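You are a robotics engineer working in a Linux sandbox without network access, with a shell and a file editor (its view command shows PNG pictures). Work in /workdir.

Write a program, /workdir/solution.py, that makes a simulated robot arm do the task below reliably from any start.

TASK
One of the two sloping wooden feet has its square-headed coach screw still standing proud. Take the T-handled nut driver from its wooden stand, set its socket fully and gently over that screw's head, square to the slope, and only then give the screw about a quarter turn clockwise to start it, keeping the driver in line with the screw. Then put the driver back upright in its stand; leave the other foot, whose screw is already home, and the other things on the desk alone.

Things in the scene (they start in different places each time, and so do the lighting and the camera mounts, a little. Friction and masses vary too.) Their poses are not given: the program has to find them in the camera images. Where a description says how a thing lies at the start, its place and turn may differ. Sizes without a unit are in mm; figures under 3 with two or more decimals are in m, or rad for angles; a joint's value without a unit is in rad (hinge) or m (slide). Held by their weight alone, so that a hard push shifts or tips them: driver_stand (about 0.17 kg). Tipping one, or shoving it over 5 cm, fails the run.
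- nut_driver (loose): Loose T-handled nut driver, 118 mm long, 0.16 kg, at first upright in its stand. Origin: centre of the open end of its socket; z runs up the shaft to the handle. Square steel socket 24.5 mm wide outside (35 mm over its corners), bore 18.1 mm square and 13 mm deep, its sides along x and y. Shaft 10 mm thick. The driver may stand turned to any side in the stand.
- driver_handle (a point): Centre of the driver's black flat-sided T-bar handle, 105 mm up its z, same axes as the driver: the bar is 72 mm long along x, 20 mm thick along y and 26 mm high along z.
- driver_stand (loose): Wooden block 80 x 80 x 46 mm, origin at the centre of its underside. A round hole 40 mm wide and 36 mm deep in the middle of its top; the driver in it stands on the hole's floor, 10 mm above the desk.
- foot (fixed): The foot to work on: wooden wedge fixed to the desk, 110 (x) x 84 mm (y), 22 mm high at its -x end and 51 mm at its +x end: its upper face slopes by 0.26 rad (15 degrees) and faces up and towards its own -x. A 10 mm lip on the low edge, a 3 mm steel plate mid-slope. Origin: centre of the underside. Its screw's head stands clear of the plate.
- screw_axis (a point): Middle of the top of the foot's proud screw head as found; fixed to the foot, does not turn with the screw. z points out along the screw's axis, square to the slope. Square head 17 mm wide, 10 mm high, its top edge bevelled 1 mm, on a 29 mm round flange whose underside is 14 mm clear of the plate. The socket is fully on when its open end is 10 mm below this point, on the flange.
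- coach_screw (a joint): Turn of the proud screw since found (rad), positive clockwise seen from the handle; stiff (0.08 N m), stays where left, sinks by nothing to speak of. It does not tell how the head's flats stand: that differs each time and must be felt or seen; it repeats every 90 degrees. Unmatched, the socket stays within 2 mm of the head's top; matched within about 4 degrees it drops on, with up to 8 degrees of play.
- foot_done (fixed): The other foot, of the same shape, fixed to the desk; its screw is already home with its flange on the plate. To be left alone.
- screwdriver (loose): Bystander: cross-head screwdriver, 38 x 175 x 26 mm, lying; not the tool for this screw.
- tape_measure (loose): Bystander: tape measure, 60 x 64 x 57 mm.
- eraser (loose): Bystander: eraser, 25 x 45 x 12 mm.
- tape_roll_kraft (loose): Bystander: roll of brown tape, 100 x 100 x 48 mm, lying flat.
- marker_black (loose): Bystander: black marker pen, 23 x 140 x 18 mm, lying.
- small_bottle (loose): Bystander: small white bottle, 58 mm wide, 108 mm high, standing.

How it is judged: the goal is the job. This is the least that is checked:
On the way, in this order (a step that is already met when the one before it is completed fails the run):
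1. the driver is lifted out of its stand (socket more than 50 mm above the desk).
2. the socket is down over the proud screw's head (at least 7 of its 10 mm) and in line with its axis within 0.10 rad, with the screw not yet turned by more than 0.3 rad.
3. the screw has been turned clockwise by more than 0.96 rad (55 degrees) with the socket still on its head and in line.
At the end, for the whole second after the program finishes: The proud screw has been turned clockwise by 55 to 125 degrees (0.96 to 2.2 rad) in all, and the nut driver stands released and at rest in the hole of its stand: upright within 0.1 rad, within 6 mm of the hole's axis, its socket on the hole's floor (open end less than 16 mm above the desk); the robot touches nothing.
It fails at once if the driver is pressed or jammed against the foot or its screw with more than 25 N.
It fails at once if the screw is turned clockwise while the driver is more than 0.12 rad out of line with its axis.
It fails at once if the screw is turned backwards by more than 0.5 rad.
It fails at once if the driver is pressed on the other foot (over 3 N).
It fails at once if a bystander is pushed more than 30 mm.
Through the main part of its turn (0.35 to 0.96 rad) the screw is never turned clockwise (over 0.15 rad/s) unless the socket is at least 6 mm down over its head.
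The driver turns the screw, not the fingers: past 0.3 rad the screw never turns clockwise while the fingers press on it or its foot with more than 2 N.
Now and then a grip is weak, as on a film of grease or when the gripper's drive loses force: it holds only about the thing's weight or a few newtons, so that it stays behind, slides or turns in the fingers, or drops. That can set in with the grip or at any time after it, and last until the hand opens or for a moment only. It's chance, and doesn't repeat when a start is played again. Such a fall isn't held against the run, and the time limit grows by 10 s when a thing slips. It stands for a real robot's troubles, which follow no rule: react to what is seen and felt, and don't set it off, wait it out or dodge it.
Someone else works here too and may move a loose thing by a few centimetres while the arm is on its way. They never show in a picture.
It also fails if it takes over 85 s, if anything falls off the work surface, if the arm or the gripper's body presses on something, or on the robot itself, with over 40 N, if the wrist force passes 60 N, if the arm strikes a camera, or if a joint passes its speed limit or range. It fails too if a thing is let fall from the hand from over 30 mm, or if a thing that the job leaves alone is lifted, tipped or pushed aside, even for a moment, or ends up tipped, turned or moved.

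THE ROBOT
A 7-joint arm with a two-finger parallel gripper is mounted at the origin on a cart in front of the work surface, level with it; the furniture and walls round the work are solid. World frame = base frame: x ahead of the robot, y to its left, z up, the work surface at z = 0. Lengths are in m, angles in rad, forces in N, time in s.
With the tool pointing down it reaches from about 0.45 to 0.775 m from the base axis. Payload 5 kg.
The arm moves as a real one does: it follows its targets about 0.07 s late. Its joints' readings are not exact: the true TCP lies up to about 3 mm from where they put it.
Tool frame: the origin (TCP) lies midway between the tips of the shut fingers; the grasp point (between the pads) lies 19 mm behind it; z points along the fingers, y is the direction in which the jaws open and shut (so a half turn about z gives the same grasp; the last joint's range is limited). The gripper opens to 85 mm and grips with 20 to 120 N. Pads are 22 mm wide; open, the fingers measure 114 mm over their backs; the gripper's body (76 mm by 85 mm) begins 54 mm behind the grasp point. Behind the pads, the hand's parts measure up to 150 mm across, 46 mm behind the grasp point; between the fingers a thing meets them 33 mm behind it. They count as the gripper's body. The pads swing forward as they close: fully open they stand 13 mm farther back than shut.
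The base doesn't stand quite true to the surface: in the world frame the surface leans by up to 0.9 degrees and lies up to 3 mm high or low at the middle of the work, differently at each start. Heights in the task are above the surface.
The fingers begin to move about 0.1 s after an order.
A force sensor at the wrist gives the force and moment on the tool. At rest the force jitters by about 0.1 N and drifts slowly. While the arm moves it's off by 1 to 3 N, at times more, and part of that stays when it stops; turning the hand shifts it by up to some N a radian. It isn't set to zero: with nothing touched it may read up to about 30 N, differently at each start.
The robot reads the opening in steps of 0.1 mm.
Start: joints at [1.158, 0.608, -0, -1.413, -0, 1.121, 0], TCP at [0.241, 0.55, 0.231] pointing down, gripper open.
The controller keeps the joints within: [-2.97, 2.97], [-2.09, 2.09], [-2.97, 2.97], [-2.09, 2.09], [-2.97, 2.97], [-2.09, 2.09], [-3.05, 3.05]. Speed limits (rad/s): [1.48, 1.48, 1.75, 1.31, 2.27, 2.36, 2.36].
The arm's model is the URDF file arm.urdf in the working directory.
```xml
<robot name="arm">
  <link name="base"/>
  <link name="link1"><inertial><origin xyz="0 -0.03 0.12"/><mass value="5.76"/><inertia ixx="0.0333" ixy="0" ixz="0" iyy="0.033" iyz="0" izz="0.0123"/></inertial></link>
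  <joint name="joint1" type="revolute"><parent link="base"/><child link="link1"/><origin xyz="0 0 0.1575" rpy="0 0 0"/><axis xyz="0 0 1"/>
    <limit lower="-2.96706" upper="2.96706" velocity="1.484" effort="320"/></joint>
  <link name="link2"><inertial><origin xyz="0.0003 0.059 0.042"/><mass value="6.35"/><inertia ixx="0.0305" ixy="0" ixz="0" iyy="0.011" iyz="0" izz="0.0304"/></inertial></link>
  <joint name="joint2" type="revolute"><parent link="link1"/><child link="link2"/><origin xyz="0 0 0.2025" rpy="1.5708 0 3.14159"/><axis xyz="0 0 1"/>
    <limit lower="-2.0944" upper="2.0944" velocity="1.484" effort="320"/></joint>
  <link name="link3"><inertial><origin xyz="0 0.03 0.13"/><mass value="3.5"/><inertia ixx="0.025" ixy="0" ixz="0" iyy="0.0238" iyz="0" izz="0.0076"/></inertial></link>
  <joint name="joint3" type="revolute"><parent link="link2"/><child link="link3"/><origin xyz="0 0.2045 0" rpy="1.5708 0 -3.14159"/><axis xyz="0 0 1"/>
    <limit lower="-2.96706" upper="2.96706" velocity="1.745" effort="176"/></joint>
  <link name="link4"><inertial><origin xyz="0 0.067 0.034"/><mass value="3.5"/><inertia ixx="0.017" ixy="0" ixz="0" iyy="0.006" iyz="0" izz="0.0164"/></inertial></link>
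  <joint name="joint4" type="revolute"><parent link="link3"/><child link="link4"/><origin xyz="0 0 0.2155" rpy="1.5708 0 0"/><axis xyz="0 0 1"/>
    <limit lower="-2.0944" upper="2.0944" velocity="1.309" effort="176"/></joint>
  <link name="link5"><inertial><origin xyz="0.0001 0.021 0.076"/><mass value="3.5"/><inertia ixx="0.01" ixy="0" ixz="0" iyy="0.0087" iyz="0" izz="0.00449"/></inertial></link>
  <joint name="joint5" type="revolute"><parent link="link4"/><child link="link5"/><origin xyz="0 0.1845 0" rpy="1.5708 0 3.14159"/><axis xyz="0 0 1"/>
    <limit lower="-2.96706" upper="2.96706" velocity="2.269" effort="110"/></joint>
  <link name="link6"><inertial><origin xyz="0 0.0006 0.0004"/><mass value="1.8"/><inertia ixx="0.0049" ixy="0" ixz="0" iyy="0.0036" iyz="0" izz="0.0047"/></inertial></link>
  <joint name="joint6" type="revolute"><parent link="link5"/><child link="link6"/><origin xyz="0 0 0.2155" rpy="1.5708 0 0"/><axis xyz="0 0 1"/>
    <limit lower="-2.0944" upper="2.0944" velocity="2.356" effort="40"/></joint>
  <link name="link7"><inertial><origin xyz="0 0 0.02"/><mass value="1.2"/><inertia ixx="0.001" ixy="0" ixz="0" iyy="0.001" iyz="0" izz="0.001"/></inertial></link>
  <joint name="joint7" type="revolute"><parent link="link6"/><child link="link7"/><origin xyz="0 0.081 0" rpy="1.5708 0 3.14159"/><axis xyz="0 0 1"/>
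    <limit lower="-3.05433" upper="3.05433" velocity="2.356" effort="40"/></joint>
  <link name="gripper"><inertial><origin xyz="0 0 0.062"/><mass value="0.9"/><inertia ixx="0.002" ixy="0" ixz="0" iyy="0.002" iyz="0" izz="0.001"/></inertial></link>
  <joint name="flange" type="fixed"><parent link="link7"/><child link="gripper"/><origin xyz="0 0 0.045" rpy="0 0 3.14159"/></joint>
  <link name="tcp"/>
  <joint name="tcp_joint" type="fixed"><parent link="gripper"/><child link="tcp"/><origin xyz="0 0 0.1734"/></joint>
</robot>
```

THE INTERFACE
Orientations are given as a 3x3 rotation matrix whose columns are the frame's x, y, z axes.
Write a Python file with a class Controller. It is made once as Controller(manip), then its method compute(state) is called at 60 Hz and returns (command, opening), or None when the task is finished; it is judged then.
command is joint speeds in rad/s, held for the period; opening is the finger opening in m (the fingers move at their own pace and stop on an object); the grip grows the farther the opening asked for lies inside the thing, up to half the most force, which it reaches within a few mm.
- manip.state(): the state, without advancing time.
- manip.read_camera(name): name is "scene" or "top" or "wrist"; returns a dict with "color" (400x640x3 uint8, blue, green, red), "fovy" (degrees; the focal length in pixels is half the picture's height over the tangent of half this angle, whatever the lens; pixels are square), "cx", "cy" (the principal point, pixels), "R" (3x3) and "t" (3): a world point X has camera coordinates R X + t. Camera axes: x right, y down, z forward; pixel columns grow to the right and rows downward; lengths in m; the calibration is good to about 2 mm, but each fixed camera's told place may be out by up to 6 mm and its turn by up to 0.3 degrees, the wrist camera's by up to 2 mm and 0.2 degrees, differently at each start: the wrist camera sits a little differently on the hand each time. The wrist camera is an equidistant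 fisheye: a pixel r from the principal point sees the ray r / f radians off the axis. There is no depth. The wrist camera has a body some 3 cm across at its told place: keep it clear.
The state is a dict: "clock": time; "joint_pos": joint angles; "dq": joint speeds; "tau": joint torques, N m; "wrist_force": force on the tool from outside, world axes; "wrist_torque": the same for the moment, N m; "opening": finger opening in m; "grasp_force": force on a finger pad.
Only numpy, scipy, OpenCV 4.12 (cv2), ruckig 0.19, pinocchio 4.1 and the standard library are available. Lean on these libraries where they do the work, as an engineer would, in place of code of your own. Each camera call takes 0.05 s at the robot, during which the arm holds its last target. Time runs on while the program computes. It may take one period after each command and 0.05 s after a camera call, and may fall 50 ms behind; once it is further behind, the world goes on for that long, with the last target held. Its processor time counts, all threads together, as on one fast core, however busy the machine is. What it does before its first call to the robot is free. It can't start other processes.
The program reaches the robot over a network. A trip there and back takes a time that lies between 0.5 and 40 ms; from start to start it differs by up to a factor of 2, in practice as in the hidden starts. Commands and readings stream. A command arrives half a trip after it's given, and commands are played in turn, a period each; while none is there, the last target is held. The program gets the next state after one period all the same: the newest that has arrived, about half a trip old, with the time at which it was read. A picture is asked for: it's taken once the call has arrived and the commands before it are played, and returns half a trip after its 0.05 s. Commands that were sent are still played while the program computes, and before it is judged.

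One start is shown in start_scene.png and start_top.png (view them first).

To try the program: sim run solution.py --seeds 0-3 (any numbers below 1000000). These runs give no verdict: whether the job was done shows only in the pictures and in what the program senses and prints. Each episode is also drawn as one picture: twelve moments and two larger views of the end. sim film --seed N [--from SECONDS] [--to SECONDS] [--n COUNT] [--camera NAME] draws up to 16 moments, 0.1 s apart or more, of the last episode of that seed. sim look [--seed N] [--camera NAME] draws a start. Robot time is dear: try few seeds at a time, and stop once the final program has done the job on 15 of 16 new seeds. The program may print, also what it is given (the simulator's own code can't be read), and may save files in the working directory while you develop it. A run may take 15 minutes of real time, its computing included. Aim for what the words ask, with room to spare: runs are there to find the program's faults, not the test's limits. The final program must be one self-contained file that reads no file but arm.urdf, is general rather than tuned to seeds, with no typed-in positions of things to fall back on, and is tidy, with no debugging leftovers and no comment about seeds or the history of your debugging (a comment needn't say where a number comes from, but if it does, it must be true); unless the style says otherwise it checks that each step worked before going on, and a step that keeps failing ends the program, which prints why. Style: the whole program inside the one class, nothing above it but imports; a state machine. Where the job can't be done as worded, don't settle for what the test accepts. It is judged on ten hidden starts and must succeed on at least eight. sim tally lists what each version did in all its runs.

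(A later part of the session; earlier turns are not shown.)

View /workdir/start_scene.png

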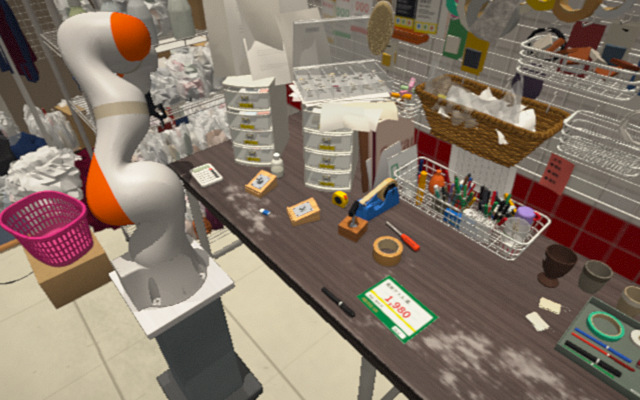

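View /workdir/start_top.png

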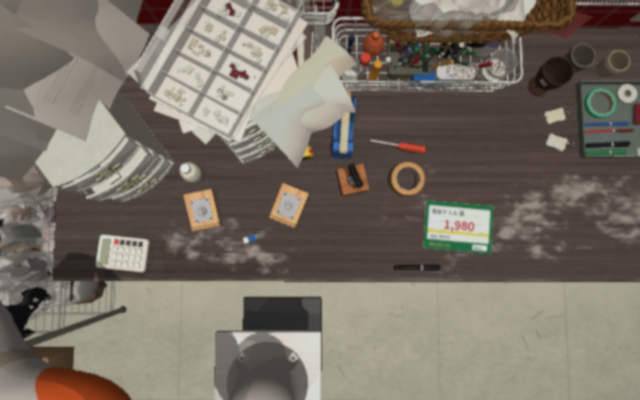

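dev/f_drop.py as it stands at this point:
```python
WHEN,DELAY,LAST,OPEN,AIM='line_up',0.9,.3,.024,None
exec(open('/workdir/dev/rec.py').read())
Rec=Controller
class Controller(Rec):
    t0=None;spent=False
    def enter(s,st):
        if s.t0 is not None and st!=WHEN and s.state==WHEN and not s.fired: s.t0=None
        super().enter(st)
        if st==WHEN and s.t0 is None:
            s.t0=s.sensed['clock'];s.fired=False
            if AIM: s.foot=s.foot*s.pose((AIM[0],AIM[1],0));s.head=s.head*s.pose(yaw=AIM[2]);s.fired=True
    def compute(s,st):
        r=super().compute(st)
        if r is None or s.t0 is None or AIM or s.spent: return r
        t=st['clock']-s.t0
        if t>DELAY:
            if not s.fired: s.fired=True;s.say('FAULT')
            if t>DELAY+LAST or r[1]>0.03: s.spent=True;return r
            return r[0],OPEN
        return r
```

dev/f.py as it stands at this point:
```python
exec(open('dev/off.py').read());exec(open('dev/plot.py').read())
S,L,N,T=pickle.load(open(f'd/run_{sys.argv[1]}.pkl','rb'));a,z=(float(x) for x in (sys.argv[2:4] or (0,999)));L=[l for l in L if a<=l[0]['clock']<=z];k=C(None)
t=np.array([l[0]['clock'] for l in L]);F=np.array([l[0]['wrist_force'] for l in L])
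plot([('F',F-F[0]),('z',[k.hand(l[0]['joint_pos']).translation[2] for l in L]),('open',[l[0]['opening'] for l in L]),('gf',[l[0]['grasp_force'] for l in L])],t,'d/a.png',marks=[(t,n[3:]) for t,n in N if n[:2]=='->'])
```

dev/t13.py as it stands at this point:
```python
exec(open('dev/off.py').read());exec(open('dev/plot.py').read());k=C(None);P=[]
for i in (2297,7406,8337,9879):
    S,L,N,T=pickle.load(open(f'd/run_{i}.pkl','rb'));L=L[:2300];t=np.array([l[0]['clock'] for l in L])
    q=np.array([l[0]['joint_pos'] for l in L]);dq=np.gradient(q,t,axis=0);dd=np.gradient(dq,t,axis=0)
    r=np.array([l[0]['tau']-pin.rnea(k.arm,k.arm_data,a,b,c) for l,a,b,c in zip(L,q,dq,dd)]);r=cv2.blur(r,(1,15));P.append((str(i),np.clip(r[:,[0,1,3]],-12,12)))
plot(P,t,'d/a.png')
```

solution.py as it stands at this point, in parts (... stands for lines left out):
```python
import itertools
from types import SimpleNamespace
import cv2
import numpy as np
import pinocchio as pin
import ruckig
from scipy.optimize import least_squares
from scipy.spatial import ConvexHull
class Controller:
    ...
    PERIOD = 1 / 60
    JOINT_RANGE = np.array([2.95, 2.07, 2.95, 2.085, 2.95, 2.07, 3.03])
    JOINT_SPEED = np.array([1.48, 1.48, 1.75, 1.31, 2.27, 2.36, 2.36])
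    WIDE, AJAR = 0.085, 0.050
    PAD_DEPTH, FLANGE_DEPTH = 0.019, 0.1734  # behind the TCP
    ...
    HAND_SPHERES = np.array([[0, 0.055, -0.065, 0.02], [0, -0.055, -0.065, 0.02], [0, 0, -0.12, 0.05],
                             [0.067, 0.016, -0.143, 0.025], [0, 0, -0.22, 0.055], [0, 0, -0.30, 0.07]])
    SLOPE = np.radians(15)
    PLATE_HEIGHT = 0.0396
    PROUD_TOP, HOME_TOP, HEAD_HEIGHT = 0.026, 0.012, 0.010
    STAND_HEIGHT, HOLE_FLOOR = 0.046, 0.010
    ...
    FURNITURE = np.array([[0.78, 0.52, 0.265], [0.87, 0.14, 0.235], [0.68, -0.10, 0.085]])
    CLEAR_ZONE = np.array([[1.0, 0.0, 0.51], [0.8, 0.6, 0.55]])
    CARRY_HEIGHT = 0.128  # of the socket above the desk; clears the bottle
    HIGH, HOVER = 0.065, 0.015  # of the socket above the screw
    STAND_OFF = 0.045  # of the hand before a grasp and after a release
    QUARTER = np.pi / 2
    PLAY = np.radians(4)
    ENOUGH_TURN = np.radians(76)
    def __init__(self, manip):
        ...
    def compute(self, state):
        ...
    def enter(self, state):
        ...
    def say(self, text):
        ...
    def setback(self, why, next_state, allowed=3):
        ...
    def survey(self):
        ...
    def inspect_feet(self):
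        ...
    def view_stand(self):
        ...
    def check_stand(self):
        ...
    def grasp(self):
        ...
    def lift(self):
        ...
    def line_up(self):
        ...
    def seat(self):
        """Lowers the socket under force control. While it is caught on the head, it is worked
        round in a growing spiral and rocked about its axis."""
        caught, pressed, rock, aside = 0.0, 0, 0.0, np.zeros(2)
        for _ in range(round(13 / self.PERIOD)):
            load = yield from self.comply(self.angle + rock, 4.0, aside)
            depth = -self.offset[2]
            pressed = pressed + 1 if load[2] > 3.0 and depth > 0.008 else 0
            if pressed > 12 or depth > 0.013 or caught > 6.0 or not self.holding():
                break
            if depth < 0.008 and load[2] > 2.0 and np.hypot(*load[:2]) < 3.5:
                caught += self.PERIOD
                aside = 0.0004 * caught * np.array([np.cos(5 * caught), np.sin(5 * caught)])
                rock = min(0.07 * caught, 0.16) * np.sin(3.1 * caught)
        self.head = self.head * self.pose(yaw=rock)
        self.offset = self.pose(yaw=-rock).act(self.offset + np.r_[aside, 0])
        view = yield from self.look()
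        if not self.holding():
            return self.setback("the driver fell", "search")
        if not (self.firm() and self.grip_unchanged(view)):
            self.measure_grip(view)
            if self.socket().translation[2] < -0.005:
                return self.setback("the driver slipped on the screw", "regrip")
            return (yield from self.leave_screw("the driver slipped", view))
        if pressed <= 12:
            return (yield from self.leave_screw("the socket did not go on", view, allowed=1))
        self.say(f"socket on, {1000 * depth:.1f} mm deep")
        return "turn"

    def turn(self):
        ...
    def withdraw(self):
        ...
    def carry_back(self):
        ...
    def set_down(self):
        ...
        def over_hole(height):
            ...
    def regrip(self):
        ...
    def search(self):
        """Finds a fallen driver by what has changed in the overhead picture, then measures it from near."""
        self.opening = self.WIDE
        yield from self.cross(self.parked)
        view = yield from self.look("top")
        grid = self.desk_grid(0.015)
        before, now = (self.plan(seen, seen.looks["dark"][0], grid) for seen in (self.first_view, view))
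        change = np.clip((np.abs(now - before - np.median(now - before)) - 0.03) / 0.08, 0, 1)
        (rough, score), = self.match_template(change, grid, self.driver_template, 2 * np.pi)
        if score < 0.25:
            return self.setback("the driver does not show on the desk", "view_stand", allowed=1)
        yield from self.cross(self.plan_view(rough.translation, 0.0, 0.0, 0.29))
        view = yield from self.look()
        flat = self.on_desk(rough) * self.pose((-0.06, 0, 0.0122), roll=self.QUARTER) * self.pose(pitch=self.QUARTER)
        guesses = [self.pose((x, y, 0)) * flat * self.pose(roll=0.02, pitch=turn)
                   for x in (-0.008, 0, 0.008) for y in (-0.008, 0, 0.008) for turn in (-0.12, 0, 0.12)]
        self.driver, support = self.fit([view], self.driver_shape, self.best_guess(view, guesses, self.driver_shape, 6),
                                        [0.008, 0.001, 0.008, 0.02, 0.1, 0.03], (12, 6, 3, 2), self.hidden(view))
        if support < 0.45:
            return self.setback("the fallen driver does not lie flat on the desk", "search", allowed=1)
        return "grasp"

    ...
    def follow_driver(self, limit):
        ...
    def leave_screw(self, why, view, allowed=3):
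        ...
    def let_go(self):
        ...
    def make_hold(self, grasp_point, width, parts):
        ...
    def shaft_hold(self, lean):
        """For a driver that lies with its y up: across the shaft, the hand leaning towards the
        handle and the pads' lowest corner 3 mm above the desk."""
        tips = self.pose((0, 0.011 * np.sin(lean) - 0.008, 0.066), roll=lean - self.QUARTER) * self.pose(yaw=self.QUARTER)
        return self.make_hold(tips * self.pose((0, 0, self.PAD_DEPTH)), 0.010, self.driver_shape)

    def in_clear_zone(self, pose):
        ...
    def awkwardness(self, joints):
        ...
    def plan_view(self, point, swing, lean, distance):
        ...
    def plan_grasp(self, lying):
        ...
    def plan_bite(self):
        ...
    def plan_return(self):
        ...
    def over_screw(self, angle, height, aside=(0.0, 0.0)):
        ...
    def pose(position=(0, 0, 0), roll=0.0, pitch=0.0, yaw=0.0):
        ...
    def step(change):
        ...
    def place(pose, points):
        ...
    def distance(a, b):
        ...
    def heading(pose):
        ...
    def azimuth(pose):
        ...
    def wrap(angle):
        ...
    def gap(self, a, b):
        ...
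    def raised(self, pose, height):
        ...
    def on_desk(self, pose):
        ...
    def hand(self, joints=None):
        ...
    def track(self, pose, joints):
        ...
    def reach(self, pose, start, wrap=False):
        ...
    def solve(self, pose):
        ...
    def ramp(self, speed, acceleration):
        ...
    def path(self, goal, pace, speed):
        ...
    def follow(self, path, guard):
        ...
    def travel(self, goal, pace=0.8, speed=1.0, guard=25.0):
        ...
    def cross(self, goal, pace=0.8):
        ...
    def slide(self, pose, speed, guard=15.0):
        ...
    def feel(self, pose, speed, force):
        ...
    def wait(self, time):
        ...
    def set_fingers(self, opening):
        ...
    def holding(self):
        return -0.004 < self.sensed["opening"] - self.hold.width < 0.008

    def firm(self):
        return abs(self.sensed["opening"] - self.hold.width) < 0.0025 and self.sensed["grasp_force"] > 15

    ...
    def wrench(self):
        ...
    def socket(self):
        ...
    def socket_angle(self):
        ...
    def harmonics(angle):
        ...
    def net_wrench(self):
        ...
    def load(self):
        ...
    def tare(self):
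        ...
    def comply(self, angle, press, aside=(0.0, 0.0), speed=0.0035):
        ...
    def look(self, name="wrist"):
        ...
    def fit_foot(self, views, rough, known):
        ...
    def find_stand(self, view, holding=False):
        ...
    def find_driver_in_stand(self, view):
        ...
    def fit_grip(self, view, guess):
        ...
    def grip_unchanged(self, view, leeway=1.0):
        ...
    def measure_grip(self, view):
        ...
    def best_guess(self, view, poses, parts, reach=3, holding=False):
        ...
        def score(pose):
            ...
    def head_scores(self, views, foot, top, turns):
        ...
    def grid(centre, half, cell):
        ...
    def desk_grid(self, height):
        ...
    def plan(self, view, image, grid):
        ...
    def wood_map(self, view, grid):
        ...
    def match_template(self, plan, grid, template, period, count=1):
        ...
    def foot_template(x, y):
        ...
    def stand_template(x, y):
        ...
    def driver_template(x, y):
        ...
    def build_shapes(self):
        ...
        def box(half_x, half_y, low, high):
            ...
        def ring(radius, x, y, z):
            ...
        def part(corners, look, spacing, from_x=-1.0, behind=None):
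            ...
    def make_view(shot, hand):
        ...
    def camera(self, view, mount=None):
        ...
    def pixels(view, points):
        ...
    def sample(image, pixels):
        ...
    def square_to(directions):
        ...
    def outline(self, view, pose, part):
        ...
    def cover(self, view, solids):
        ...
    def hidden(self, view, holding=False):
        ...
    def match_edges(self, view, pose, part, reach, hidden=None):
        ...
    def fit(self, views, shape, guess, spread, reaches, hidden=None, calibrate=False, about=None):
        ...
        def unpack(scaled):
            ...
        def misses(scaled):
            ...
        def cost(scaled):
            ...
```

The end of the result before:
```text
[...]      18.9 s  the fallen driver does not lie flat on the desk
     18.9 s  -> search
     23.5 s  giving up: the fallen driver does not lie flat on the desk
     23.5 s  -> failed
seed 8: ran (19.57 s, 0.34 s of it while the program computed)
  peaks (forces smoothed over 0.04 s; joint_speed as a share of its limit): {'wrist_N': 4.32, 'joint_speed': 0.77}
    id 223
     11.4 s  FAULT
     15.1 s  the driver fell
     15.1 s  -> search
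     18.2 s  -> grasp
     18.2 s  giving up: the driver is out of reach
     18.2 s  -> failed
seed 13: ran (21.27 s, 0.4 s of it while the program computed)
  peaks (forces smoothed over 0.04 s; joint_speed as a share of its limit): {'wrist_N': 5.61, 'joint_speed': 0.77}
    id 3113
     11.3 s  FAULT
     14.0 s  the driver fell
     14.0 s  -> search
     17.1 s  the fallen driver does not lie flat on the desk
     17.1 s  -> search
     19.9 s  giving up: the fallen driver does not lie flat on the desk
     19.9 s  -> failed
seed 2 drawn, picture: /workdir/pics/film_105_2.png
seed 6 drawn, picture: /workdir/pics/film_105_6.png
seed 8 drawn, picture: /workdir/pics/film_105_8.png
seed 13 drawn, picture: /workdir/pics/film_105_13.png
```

```bash
cd /workdir; cat > dev/t15.py <<'E'
exec(open('dev/off.py').read());ims=[]
for i in sys.argv[1:]:
    S,L,N,T=pickle.load(open(f'd/run_{i}.pkl','rb'));X=[c for c in S if c['state']=='search'][:2];k,v=restore(X[0]);_,v0=restore(S[0]);g=k.desk_grid(.015)
    b,n=(k.plan(x,x.looks['dark'][0],g) for x in(v0,v));ch=np.clip((abs(n-b-np.median(n-b))-.03)/.08,0,1);(r,s),=k.match_template(ch,g,k.driver_template,2*np.pi);print(i,r.translation,np.degrees(k.heading(r)),s)
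    ims.append(cv2.resize(np.vstack([np.rot90(k.plan(v,v.color,g))[:,::-1],np.rot90(cv2.cvtColor((ch*255).astype('u1'),8))[:,::-1]]),(640,400)))
    k,v=restore(X[1]);nx=[c for c in S if c['sensed']['clock']>X[1]['sensed']['clock']];d=pin.SE3(nx[0]['driver']) if nx else None
    ims.append(over(k,v,[(d,k.driver_shape)] if d else [],(120,0,440,200),2))
    if nx and nx[0]['state']=='grasp':
        k,v=restore(nx[1]);ims.append(over(k,v,[(k.driver,k.driver_shape)],(120,100,440,300),2))
        for l in L:
            if 0<l[0]['clock']-nx[1]['sensed']['clock']<1 and int(l[0]['clock']*60)%4==0:print(l[0]['opening'],round(l[0]['grasp_force']),(l[0]['wrist_force']-nx[1]['sensed']['wrist_force']).round(1))
    else: ims.append(v.color)
cv2.imwrite('d/a.png',grid(ims,3))
E
python dev/t15.py 496 6853 223 3113
```

View /workdir/d/a.png

```text
496 [0.464 0.074 0.015] 113.445643435903 0.8165546655654907
0.050042 0 [-0.   0.1  0.3]
0.050042 0 [0.  0.2 0.2]
0.045326000000000005 0 [0.1 0.3 0.2]
0.035501000000000005 0 [-0.1  0.2  0.2]
0.025545 0 [-0.2  0.   0.2]
0.015458000000000001 0 [-0.   0.   0.2]
0.006681 62 [-1.6  0.8 11.1]
0.006681 59 [-1.5  1.3  7.1]
0.006681 59 [-1.4  1.2  7.1]
0.006681 60 [-0.8  0.2  7.9]
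0.009170000000000001 11 [ 0.2 -0.   0.1]
0.018733000000000003 0 [0.1 0.2 0.2]
0.028689000000000003 0 [-0.   0.2  0.3]
0.038645000000000006 0 [0.  0.2 0.4]
6853 [ 0.468 -0.19   0.015] -86.69913172259736 0.5674670338630676
223 [0.404 0.11  0.015] 144.38536437296744 0.7625750303268433
3113 [0.468 0.266 0.015] 134.07212406061262 0.5856438279151917
```

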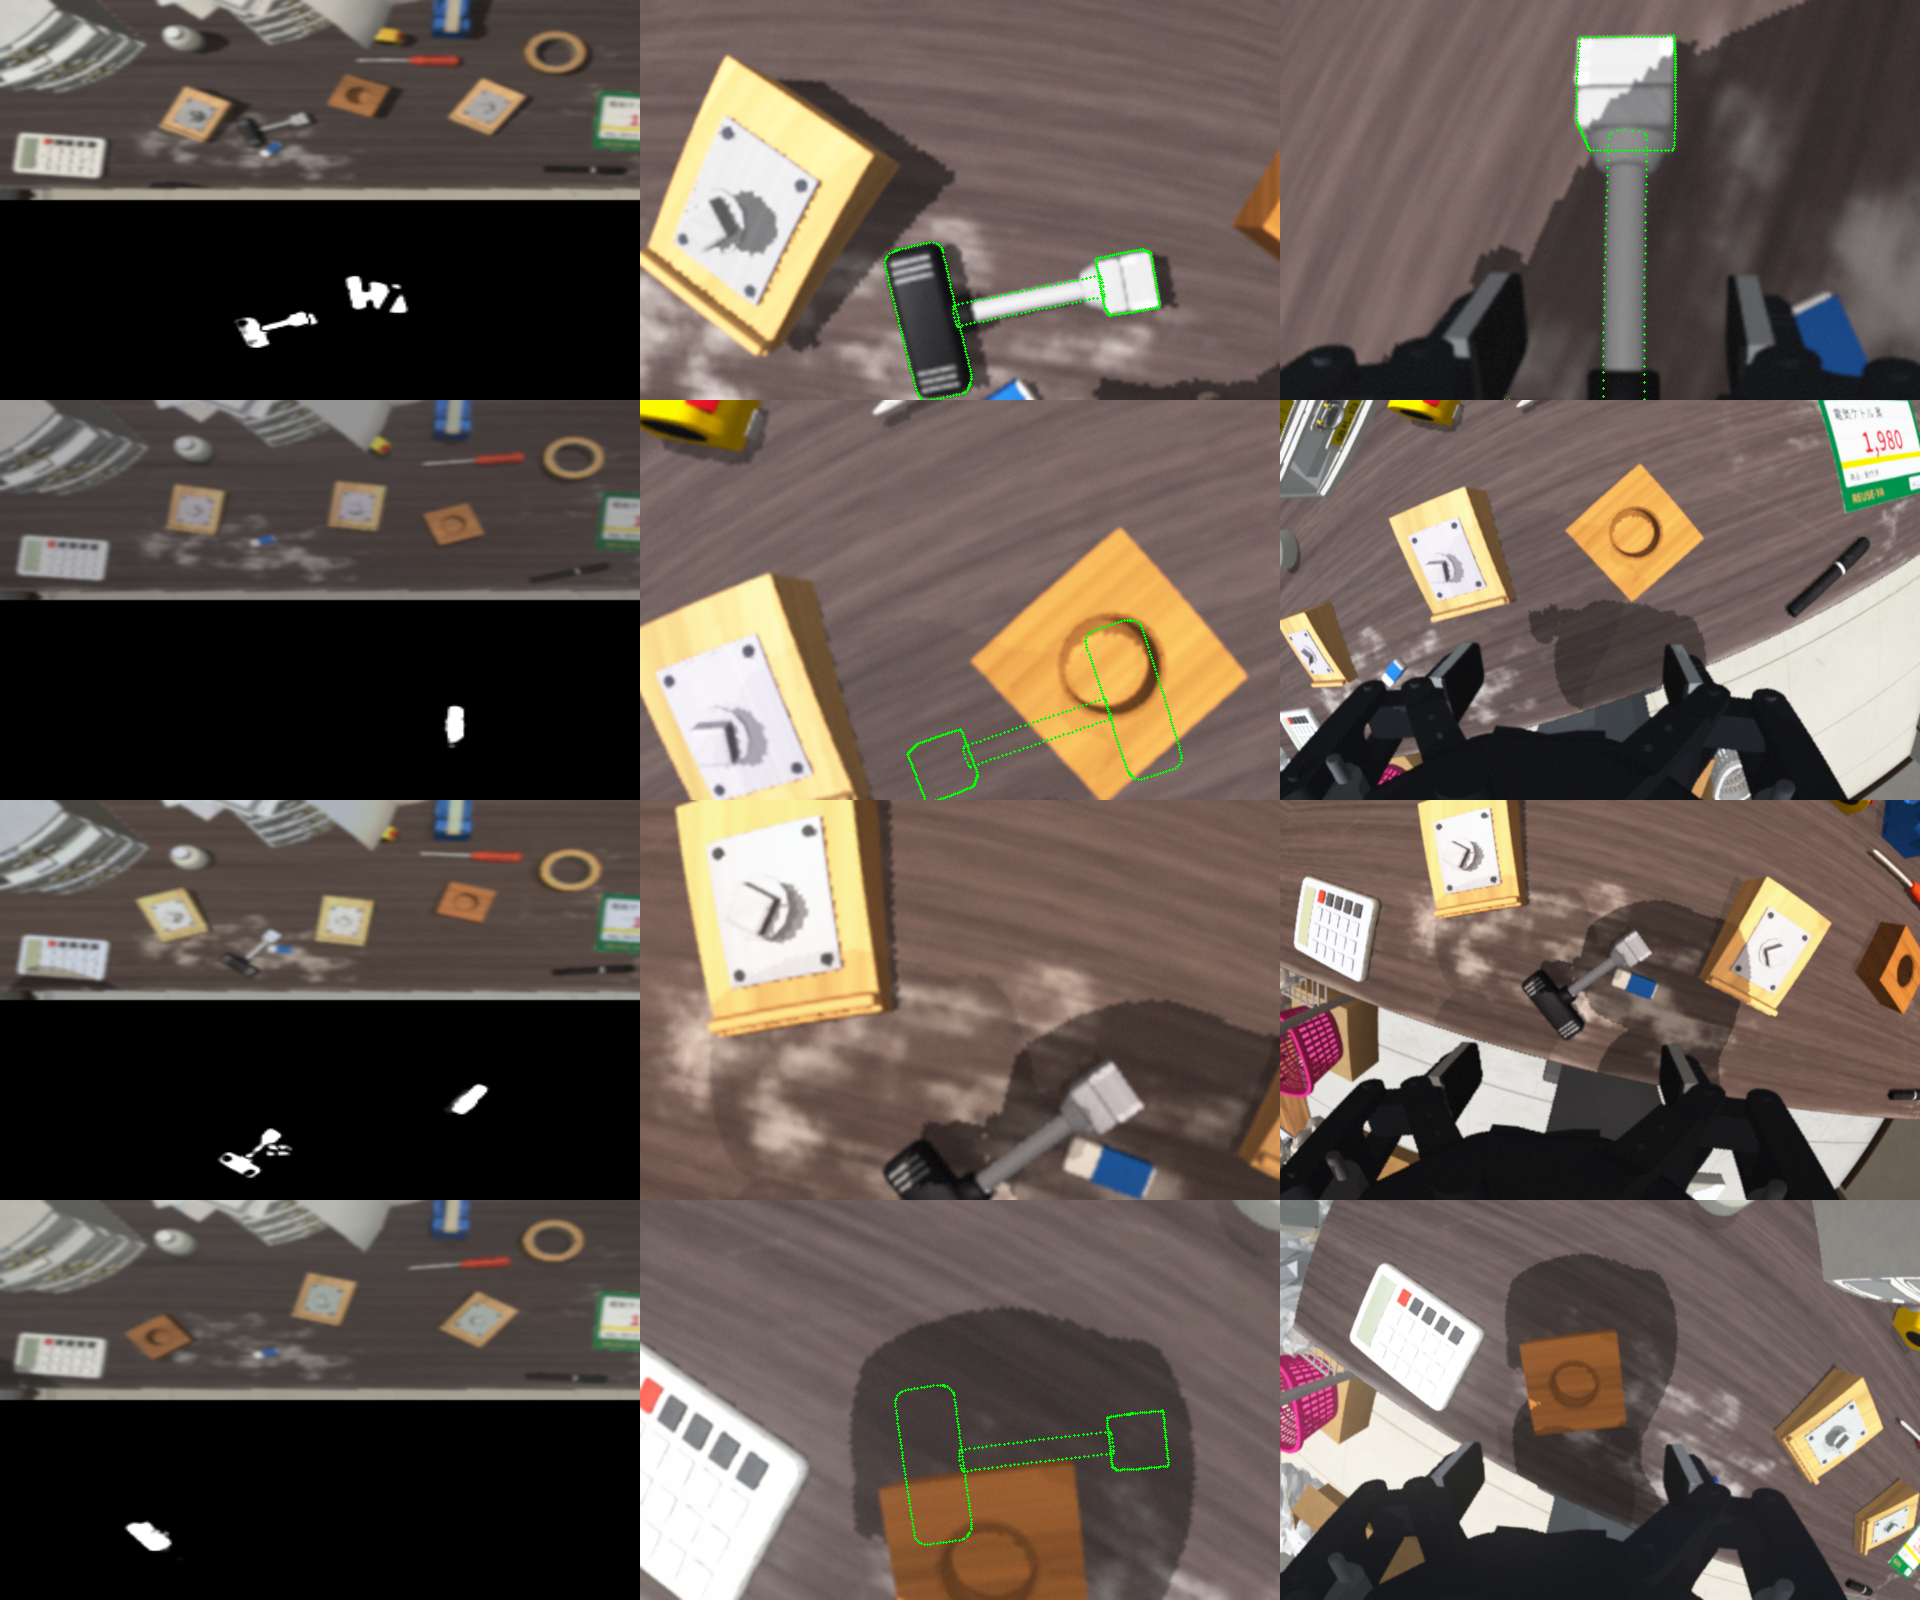

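```bash
cd /workdir; sim film --seed 13 --from 11.2 --to 12.8 --n 12 --camera top; sim film --seed 6 --from 12 --to 13.6 --n 12 --camera scene; ls -t pics | head -2
```

```text
picture: /workdir/pics/part_0_13.png
picture: /workdir/pics/part_1_6.png
part_1_6.png
part_0_13.png
```

View /workdir/pics/part_1_6.png

View /workdir/pics/film_105_13.png

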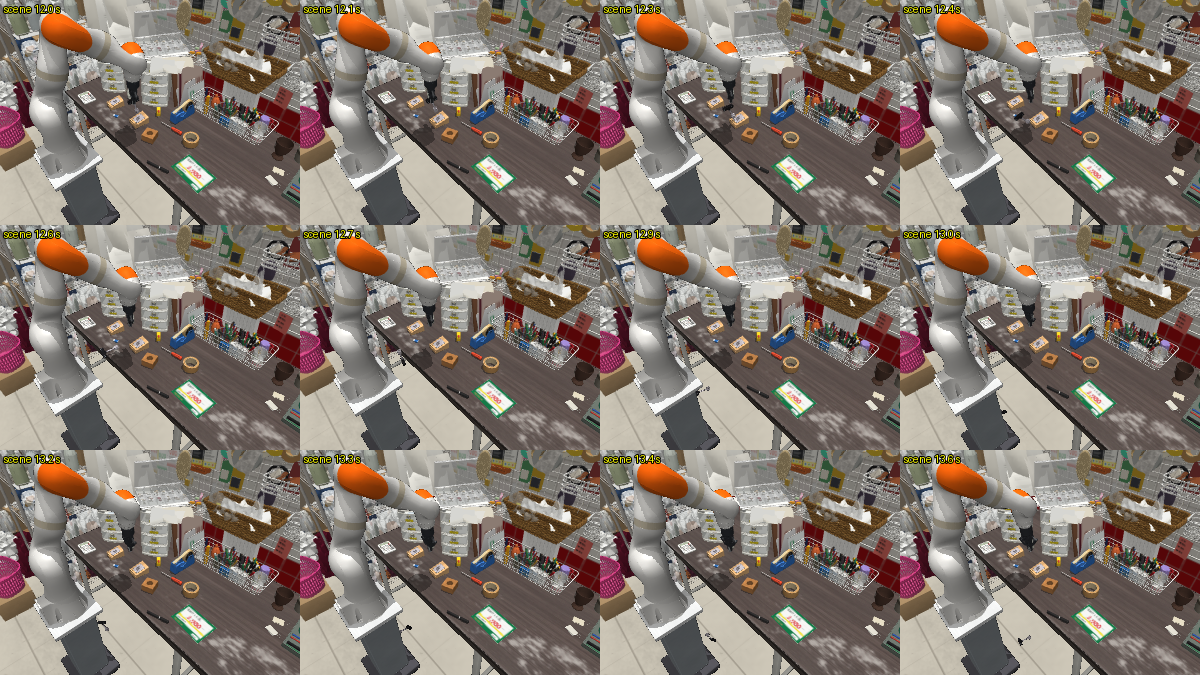

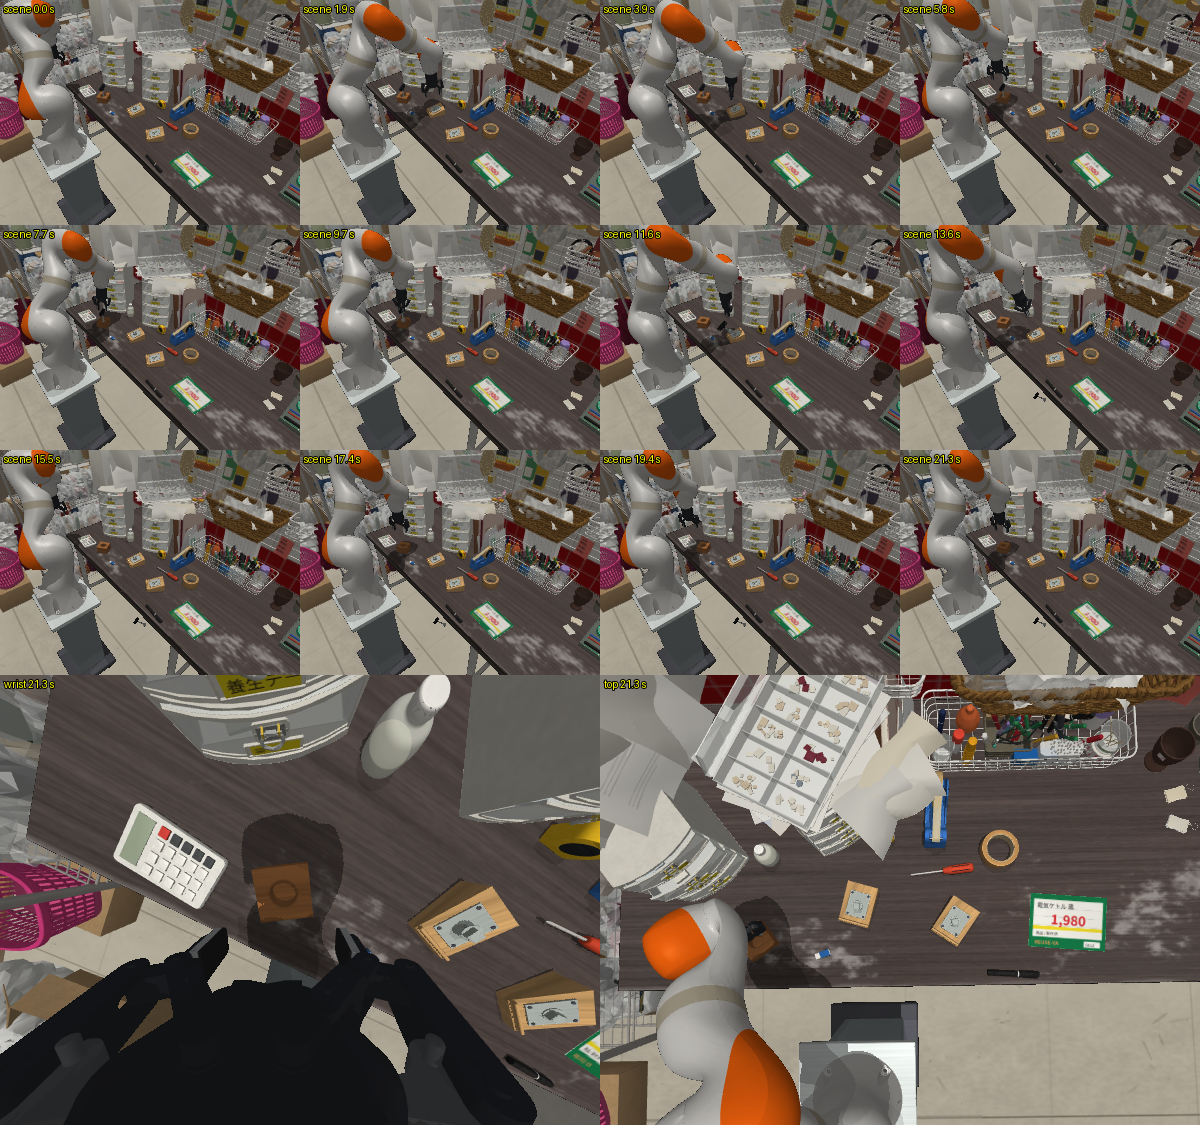

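```bash
cd /workdir; python - <<'E'
s=open('solution.py').read()
def rep(a,b):
    global s
    assert s.count(a)>=1,a
    s=s.replace(a,b)
rep("self.PAD_DEPTH)), 0.010, self.driver_shape)","self.PAD_DEPTH)), 0.008, self.driver_shape)")
rep('''        (rough, score), = self.match_template(change''','''        was_black = cv2.dilate((before > np.median(before) + 0.1).astype(np.uint8), np.ones((5, 5), np.uint8))
        change[was_black > 0] = 0  # where the handle used to be
        (rough, score), = self.match_template(change''')
rep("if score < 0.25:","if score < 0.35:")
rep("depth > 0.013 or","depth > 0.014 or")
rep("return -0.004 < self.sensed","return -0.005 < self.sensed")
rep("self.hold.width) < 0.0025 and","self.hold.width) < 0.003 and")
open('solution.py','w').write(s)
E
mk(){ echo "WHEN,DELAY,LAST,OPEN,AIM=$2" > dev/f_$1.py; cat dev/fault.py >> dev/f_$1.py; }
mk slide "'line_up',0.9,.045,.0212,None"; mk pull "'withdraw',0,99,.0203,None"; mk drop2 "'carry_back',1.5,.3,.024,None"
(sim run dev/f_drop.py --seeds 2; sim run dev/f_slide.py --seeds 6,13; sim run dev/f_pull.py --seeds 8; sim run dev/f_drop2.py --seeds 16,17) > d/o.txt; grep -v 'printed' d/o.txt | awk '/FAULT/{p=1} /^seed/{p=0;print} /peaks| id /{print} p'
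```

```text
seed 2: ran (92.4 s, 1.68 s of it while the program computed)
  peaks (forces smoothed over 0.04 s; joint_speed as a share of its limit): {'wrist_N': 6.87, 'joint_speed': 0.79}
    id 496
     12.6 s  FAULT
     16.2 s  the driver fell
     16.2 s  -> search
     19.4 s  -> grasp
     24.0 s  -> carry_back
     28.9 s  -> set_down
     36.3 s  -> view_stand
     38.4 s  -> check_stand
     38.5 s  -> grasp
     42.5 s  -> lift
     44.1 s    grip [ 1.2 -0.7  1.6] [-0.2 -0.1  0. ]
     44.1 s  -> line_up
     50.3 s    grip [ 1.1 -0.1 -2.8] [-0.1 -0.2  0. ]
     50.8 s  the driver slipped
     50.8 s  -> carry_back
     53.7 s    grip [ 1.5 -0.3 -3.1] [-0.1 -0.4  0. ]
     53.7 s  -> set_down
     60.8 s  -> check_stand
     60.8 s  -> grasp
     63.2 s  -> lift
     64.8 s    grip [ 1.  -0.3  0.3] [-0.1 -0.2  0. ]
     64.8 s  -> line_up
     71.5 s  -> seat
     75.7 s  socket on, 10.2 mm deep
     75.7 s  -> turn
     79.6 s  turned 90 degrees against 0.11 N m
     79.6 s  -> withdraw
     81.5 s  -> carry_back
     83.7 s    grip [ 1.1 -0.4  0.5] [-0.1 -0.2  0. ]
     83.7 s  -> set_down
     90.7 s  -> check_stand
     90.7 s  screw turned by 90 degrees, driver upright in its stand
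     90.7 s  -> done
seed 2 drawn, picture: /workdir/pics/film_106_2.png
seed 6: ran (55.18 s, 1.77 s of it while the program computed)
  peaks (forces smoothed over 0.04 s; joint_speed as a share of its limit): {'wrist_N': 5.71, 'joint_speed': 0.79}
    id 6853
     12.1 s  FAULT
     14.8 s    grip [ -6.2  -0.5 -14.9] [-0.1  0.9  0.1]
     16.4 s  the driver slipped
     16.4 s  -> carry_back
     17.5 s    grip [ -5.5  -0.3 -15.4] [-0.1  0.4  0.1]
     17.5 s  -> set_down
     24.8 s  -> check_stand
     24.9 s  -> grasp
     27.1 s  -> lift
     28.7 s    grip [-0.4 -0.  -0.9] [ 0.1  0.  -0. ]
     28.7 s  -> line_up
     35.2 s  -> seat
     39.5 s  socket on, 11.0 mm deep
     39.5 s  -> turn
     43.3 s  turned 90 degrees against 0.08 N m
     43.3 s  -> withdraw
     45.3 s  -> carry_back
     46.4 s    grip [ 0.1 -0.2 -0.1] [ 0.1 -0.1 -0. ]
     46.4 s  -> set_down
     53.5 s  -> check_stand
     53.6 s  screw turned by 90 degrees, driver upright in its stand
     53.6 s  -> done
seed 13: ran (51.34 s, 0.49 s of it while the program computed)
  peaks (forces smoothed over 0.04 s; joint_speed as a share of its limit): {'wrist_N': 6.23, 'joint_speed': 0.77}
    id 3113
     11.2 s  FAULT
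     13.9 s    grip [-2.6 -0.4 -3.1] [0.  1.5 0. ]
     14.3 s  the driver slipped
     14.3 s  -> carry_back
     15.5 s    grip [-0.9 -0.3 -4.7] [-0.   0.2  0. ]
     15.5 s  -> set_down
     21.9 s  -> check_stand
     22.0 s  -> grasp
     24.2 s  -> lift
     25.8 s    grip [-0.   0.4 -0.6] [ 0.1 -0.2 -0. ]
     25.8 s  -> line_up
     31.8 s  -> seat
     36.0 s  socket on, 10.6 mm deep
     36.0 s  -> turn
     39.8 s  turned 90 degrees against 0.09 N m
     39.8 s  -> withdraw
     41.7 s  -> carry_back
     42.9 s    grip [ 0.3  0.3 -0.3] [ 0.1 -0.2 -0. ]
     42.9 s  -> set_down
     49.8 s  -> check_stand
     49.8 s  screw turned by 90 degrees, driver upright in its stand
     49.8 s  -> done
seed 6 drawn, picture: /workdir/pics/film_108_6.png
seed 13 drawn, picture: /workdir/pics/film_108_13.png
seed 8: ran (39.29 s, 0.46 s of it while the program computed)
  peaks (forces smoothed over 0.04 s; joint_speed as a share of its limit): {'wrist_N': 4.57, 'joint_speed': 0.77}
    id 223
     25.0 s  FAULT
     25.4 s  the driver slipped on the screw
     25.4 s  -> regrip
     26.7 s  -> withdraw
     28.4 s  -> carry_back
     31.1 s    grip [ 0.6 -0.5 -3. ] [-0.2 -5.1  0.1]
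     31.1 s  -> set_down
     37.7 s  -> check_stand
     37.8 s  screw turned by 90 degrees, driver upright in its stand
     37.8 s  -> done
seed 8 drawn, picture: /workdir/pics/film_109_8.png
seed 16: stopped at 30.27 s: the arm or the gripper's body pressed on something with over 40 N (arm wrist1 on drawer_tower_b_c29) (30.27 s, 1.01 s of it while the program computed)
  peaks (forces smoothed over 0.04 s; joint_speed as a share of its limit): {'wrist_N': 4.04, 'joint_speed': 0.79}
    id 7351
     21.6 s  FAULT
     22.5 s  the driver fell
     22.5 s  -> search
     26.9 s  -> grasp
seed 17: ran (44.38 s, 1.41 s of it while the program computed)
  peaks (forces smoothed over 0.04 s; joint_speed as a share of its limit): {'wrist_N': 5.43, 'joint_speed': 0.78}
    id 17012
     28.2 s  FAULT
     28.6 s    grip [ 0.4  0.4 -0.7] [ 0.1 -0.2 -0. ]
     28.6 s  -> set_down
     30.4 s  the driver fell
     30.4 s  -> view_stand
     31.2 s  -> check_stand
     31.3 s  the driver is not in its stand
     31.3 s  -> search
     37.3 s  the fallen driver does not lie flat on the desk
     37.3 s  -> search
     42.9 s  giving up: the fallen driver does not lie flat on the desk
     42.9 s  -> failed
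seed 16 drawn, picture: /workdir/pics/film_111_16.png
seed 17 drawn, picture: /workdir/pics/film_111_17.png
```

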